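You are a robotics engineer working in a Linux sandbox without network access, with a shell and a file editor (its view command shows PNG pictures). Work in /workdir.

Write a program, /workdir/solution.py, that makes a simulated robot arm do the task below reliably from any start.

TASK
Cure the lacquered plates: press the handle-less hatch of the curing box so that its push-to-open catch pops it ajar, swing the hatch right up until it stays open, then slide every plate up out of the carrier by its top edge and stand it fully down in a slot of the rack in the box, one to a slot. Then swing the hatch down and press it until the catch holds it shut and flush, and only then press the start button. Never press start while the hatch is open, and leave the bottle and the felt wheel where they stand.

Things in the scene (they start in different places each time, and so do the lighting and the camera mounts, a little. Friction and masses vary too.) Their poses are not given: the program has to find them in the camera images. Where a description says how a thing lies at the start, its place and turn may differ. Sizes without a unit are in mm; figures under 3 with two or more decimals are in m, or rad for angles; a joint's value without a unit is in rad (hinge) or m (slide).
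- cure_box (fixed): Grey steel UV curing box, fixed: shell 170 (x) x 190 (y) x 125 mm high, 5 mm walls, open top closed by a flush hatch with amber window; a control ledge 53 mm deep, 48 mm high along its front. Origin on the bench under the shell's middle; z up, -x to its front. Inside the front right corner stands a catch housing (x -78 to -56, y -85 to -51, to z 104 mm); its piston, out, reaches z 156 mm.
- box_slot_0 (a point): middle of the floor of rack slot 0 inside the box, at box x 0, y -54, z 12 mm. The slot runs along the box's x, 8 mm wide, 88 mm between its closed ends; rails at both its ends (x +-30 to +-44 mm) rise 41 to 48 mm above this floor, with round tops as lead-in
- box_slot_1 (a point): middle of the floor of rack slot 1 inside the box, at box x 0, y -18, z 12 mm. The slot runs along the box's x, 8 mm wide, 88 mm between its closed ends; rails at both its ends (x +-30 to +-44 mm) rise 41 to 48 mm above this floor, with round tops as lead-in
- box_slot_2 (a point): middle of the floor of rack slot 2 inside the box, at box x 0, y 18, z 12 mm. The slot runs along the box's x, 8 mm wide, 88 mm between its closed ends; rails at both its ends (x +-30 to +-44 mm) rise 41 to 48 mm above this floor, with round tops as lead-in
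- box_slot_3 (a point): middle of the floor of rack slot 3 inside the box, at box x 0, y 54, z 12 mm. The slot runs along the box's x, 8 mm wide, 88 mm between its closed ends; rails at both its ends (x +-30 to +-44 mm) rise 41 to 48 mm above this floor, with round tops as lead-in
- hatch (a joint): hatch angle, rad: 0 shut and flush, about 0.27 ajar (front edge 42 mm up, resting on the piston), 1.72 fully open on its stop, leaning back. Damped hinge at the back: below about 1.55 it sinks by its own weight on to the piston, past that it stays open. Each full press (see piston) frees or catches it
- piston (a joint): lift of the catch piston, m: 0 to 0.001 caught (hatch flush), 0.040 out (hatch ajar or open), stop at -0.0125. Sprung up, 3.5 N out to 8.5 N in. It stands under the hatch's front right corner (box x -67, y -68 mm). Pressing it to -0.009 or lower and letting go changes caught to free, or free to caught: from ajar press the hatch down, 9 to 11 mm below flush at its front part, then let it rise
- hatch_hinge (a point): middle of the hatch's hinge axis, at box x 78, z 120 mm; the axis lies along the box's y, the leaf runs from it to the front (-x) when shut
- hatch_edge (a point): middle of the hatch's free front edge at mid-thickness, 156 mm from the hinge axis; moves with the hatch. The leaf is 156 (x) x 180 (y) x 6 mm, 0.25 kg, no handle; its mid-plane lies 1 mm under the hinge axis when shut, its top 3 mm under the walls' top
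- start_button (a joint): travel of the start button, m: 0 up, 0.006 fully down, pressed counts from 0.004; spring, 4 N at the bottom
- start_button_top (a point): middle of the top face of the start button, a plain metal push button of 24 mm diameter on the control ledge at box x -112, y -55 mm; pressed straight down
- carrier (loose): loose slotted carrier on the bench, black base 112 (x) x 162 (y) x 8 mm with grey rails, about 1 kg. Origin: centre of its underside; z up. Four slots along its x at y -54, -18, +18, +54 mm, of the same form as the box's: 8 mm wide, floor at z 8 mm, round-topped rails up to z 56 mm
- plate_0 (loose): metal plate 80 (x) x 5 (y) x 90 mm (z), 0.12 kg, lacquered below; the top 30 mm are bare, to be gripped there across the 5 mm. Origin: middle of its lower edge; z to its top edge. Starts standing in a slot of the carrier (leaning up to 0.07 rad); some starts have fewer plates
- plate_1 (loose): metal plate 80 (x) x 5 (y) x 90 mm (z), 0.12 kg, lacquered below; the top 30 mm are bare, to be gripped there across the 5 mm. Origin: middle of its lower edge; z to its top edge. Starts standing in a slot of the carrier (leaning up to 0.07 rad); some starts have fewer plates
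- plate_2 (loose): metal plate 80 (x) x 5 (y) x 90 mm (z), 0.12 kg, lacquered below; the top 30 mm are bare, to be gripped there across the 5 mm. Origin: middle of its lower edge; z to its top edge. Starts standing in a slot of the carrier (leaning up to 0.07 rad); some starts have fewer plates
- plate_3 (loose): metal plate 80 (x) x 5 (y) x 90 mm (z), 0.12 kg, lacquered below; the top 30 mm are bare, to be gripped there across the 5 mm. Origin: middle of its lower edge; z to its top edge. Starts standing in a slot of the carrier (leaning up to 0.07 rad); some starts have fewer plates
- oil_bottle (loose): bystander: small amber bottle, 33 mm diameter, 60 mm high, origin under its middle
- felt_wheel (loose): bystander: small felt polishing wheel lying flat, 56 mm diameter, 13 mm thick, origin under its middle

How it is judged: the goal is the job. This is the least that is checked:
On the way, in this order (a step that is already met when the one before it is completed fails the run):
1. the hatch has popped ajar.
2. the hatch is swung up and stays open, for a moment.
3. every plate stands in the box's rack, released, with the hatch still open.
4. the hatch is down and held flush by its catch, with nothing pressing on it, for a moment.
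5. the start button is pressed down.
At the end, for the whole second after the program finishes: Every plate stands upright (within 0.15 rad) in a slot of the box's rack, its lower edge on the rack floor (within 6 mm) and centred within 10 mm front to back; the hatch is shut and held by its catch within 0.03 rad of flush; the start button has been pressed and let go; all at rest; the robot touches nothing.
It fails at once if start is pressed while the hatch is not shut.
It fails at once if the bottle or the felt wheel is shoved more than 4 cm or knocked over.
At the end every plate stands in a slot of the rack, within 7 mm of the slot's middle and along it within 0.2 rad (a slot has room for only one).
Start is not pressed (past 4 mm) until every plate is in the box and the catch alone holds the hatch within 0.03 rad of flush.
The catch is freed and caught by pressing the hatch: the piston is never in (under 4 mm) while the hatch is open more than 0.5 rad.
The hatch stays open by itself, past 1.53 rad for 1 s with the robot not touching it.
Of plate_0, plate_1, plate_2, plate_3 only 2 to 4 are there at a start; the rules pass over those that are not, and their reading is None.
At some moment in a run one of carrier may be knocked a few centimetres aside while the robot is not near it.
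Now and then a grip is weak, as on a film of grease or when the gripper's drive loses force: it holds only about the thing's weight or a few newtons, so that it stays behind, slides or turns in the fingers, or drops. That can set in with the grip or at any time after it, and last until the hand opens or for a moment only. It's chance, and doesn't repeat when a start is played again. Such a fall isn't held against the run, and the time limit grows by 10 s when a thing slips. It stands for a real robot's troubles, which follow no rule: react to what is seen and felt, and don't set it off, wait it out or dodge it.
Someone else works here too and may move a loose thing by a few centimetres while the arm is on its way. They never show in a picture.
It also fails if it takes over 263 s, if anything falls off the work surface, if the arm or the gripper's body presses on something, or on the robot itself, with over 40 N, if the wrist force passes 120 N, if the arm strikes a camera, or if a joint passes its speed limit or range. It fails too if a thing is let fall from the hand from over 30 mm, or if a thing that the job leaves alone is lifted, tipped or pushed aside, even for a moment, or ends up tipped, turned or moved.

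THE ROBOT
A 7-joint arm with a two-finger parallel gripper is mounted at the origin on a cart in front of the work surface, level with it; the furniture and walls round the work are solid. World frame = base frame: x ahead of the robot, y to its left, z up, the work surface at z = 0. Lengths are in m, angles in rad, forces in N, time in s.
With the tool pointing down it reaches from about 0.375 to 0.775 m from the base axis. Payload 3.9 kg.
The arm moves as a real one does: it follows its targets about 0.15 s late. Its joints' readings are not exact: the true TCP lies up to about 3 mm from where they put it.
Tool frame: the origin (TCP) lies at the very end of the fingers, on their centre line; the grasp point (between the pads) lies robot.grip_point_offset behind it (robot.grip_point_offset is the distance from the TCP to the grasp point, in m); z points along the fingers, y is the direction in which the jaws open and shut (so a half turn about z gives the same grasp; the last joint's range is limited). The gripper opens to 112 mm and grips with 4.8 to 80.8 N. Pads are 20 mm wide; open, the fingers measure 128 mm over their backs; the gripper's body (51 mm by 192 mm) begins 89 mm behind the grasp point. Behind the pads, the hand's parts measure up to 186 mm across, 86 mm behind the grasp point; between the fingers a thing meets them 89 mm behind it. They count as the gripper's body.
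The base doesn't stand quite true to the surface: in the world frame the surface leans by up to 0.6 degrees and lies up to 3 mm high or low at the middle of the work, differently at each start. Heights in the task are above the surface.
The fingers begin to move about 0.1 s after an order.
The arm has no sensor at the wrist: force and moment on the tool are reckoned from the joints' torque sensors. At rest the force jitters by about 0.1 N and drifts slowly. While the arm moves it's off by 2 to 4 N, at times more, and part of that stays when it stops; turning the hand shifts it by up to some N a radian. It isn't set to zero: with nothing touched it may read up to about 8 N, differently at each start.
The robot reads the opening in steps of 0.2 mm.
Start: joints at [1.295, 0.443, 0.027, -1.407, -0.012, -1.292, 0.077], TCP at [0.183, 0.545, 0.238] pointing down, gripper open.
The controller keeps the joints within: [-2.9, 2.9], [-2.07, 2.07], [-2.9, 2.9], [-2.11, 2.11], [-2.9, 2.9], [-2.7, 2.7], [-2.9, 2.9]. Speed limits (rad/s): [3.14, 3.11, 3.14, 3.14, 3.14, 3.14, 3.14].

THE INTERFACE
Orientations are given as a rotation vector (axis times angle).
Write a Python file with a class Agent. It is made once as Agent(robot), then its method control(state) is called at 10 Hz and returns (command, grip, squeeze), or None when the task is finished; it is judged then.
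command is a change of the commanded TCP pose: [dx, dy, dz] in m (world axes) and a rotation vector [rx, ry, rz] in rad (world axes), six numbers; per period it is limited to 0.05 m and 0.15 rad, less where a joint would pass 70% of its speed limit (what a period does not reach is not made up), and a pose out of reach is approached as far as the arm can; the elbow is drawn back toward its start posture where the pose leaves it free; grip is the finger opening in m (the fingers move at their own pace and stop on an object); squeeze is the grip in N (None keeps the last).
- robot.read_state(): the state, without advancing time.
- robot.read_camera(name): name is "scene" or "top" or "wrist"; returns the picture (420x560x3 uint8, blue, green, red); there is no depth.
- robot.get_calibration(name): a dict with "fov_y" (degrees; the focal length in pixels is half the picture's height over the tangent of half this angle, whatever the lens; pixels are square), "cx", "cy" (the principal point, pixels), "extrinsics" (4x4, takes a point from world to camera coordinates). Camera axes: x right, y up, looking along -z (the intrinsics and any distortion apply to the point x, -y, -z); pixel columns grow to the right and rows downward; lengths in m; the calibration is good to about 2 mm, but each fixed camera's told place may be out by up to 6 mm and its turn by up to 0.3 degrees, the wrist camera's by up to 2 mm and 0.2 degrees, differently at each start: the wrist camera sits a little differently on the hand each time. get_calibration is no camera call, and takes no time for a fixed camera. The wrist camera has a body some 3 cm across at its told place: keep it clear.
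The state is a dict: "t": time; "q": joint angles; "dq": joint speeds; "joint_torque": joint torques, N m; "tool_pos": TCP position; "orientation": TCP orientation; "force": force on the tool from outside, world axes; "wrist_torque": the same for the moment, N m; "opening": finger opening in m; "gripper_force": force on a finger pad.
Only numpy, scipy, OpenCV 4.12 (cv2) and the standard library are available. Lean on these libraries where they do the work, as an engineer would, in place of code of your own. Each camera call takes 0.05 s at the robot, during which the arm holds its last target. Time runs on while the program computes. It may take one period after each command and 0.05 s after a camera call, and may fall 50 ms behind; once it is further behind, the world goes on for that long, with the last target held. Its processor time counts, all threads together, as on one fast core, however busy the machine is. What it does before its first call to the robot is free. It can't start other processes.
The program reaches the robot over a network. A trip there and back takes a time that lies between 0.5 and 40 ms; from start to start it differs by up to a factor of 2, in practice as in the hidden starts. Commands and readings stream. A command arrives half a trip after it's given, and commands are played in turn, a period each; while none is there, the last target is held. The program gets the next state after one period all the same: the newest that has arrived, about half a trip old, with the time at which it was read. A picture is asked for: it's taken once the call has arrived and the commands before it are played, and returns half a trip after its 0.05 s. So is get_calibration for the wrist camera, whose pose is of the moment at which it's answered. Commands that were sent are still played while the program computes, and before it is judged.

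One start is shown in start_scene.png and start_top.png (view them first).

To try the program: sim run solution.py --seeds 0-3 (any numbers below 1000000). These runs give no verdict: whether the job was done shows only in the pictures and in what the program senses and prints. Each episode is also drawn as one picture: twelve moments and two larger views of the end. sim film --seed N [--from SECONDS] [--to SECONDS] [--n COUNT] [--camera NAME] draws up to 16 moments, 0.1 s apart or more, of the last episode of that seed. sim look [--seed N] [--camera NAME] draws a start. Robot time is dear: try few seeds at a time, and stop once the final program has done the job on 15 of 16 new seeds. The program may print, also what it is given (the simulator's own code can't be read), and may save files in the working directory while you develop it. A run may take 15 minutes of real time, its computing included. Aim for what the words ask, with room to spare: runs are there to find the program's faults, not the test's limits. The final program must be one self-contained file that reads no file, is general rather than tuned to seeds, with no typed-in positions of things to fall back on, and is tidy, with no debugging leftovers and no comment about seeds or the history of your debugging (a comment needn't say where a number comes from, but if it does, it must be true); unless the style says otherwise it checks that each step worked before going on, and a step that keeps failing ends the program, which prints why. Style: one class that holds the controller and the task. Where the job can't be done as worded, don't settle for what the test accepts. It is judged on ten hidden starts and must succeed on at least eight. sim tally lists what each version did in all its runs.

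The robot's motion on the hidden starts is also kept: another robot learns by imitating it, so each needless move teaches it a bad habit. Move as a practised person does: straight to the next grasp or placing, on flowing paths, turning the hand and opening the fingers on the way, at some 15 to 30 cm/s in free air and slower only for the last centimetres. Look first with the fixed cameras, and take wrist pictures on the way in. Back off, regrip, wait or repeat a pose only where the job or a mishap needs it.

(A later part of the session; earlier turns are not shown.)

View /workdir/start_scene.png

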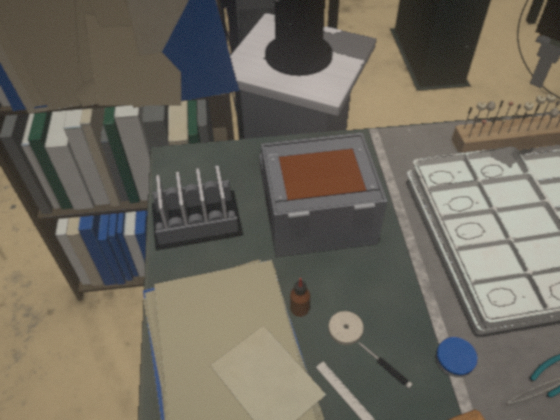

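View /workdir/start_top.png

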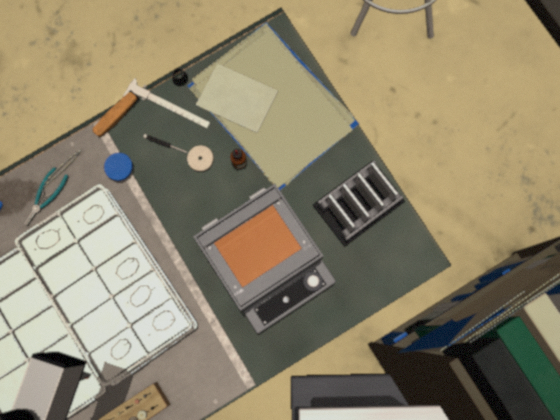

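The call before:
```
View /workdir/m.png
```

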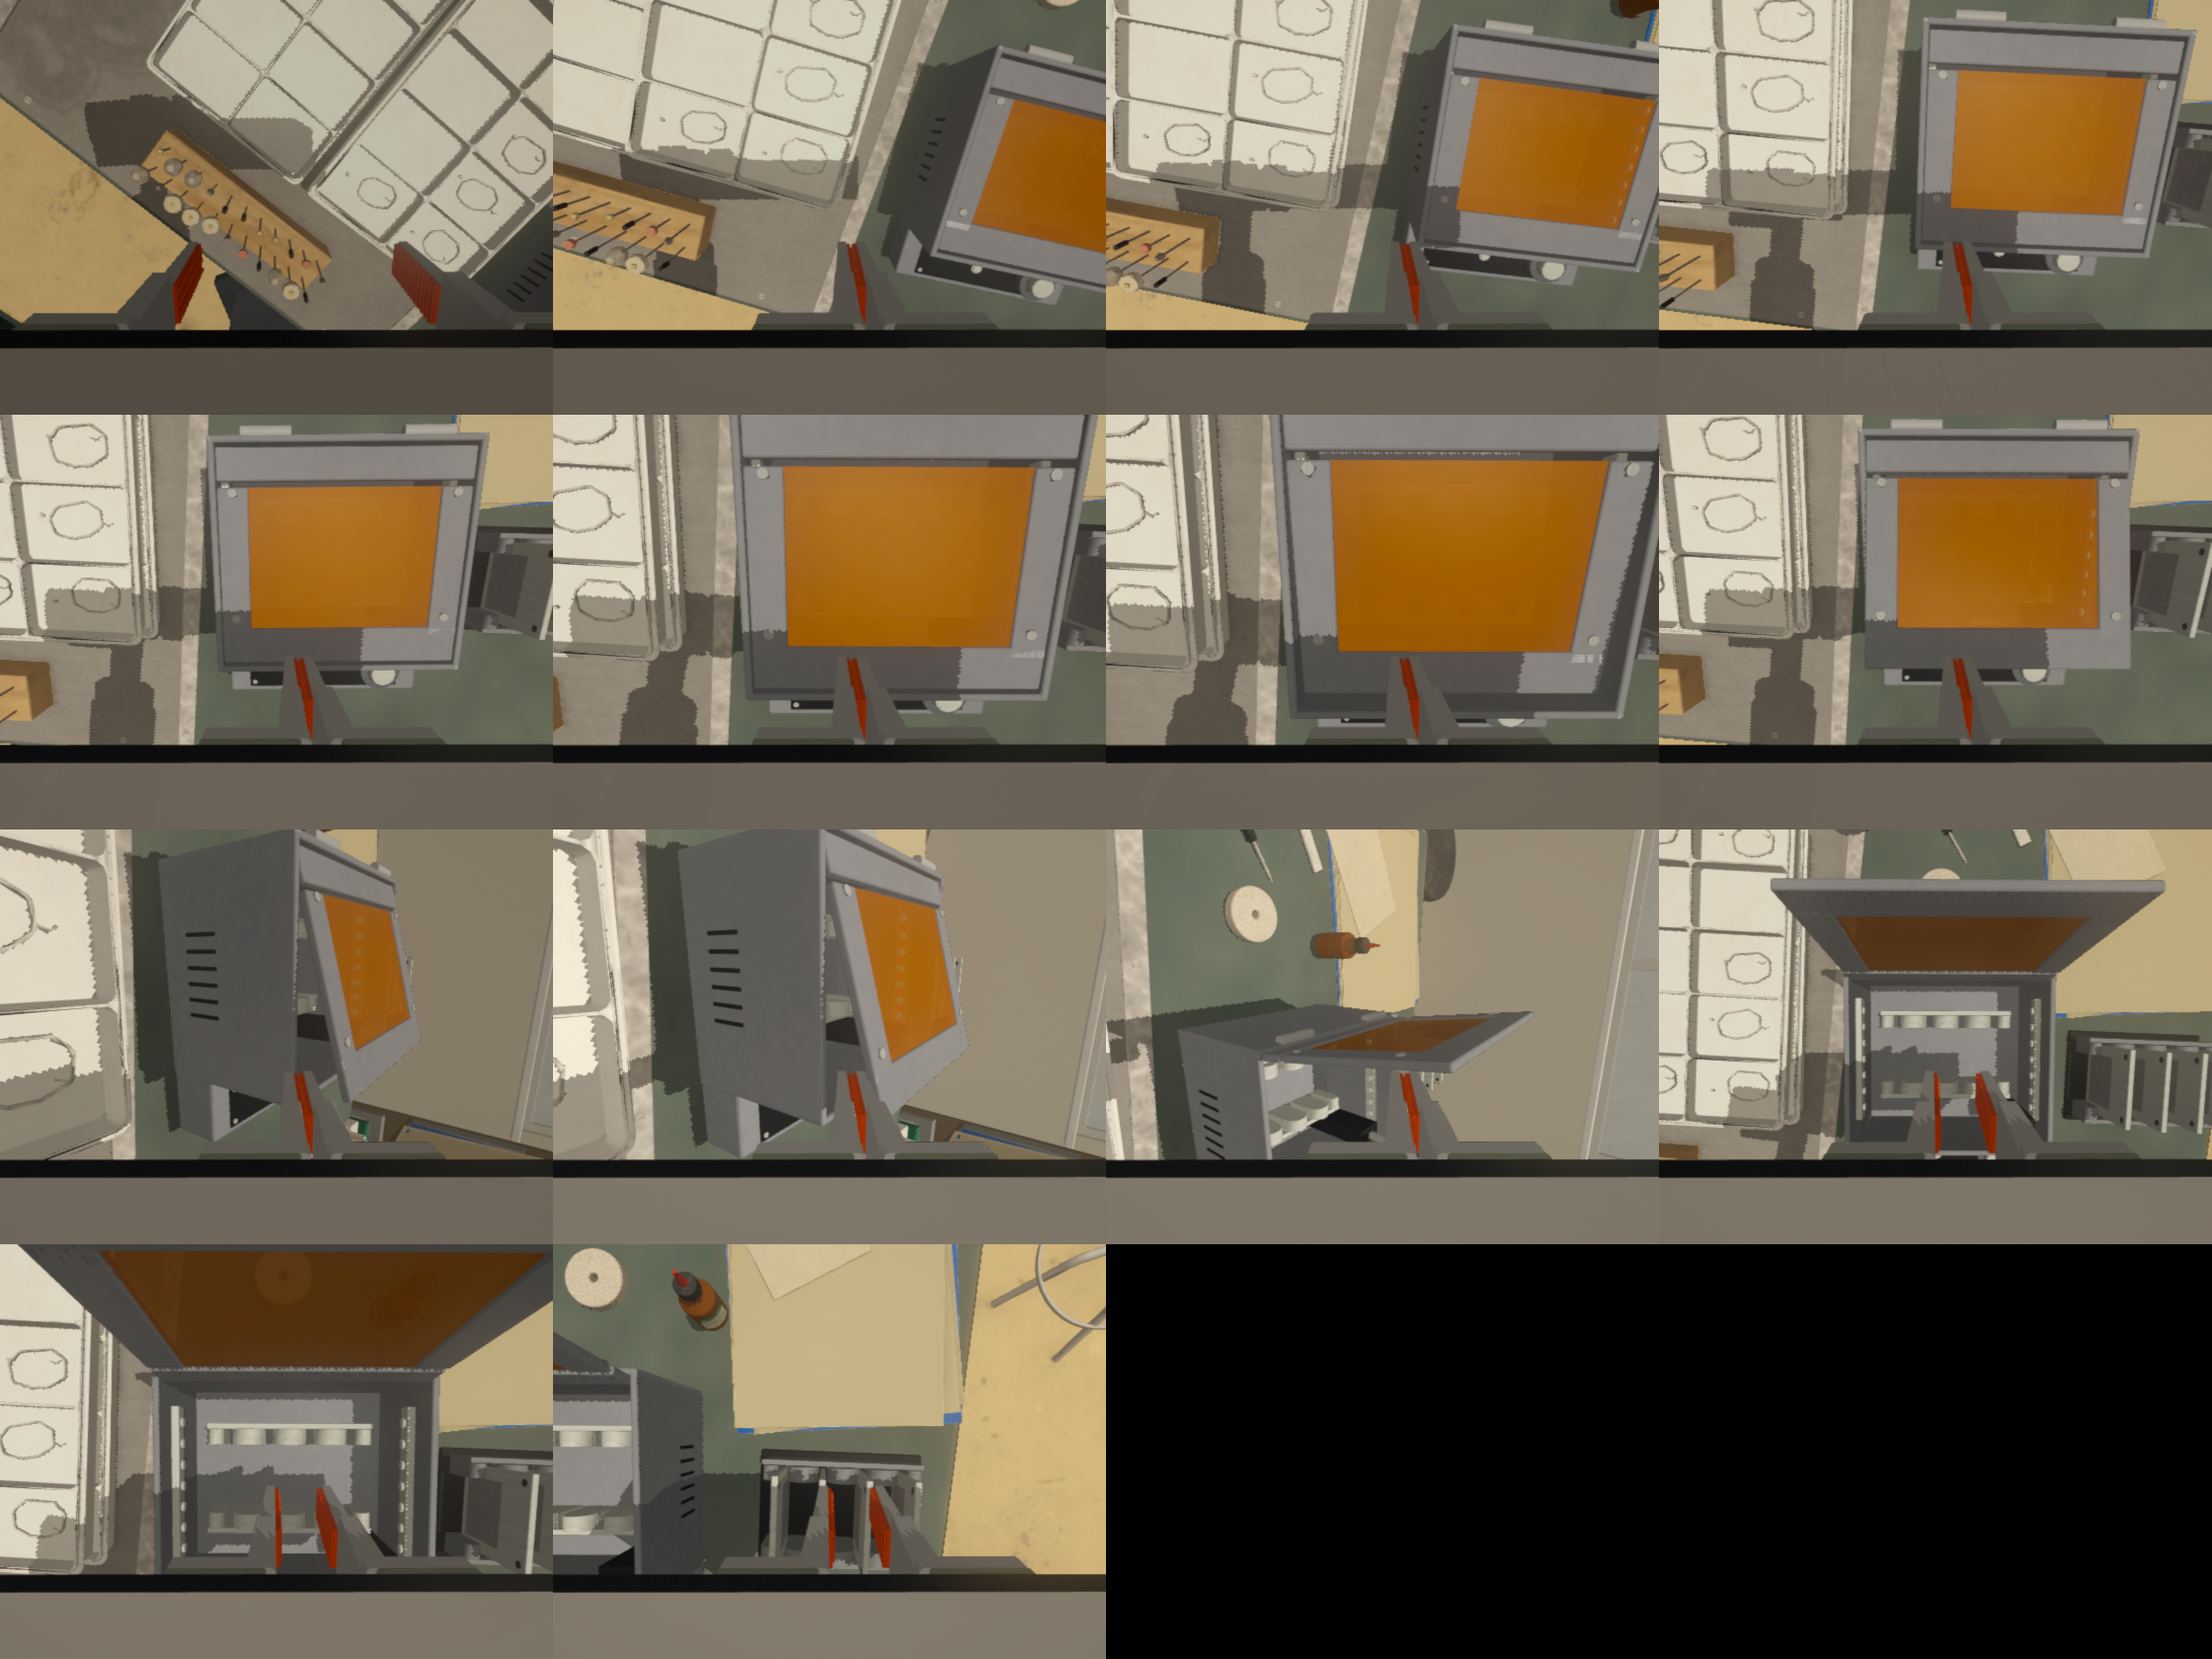

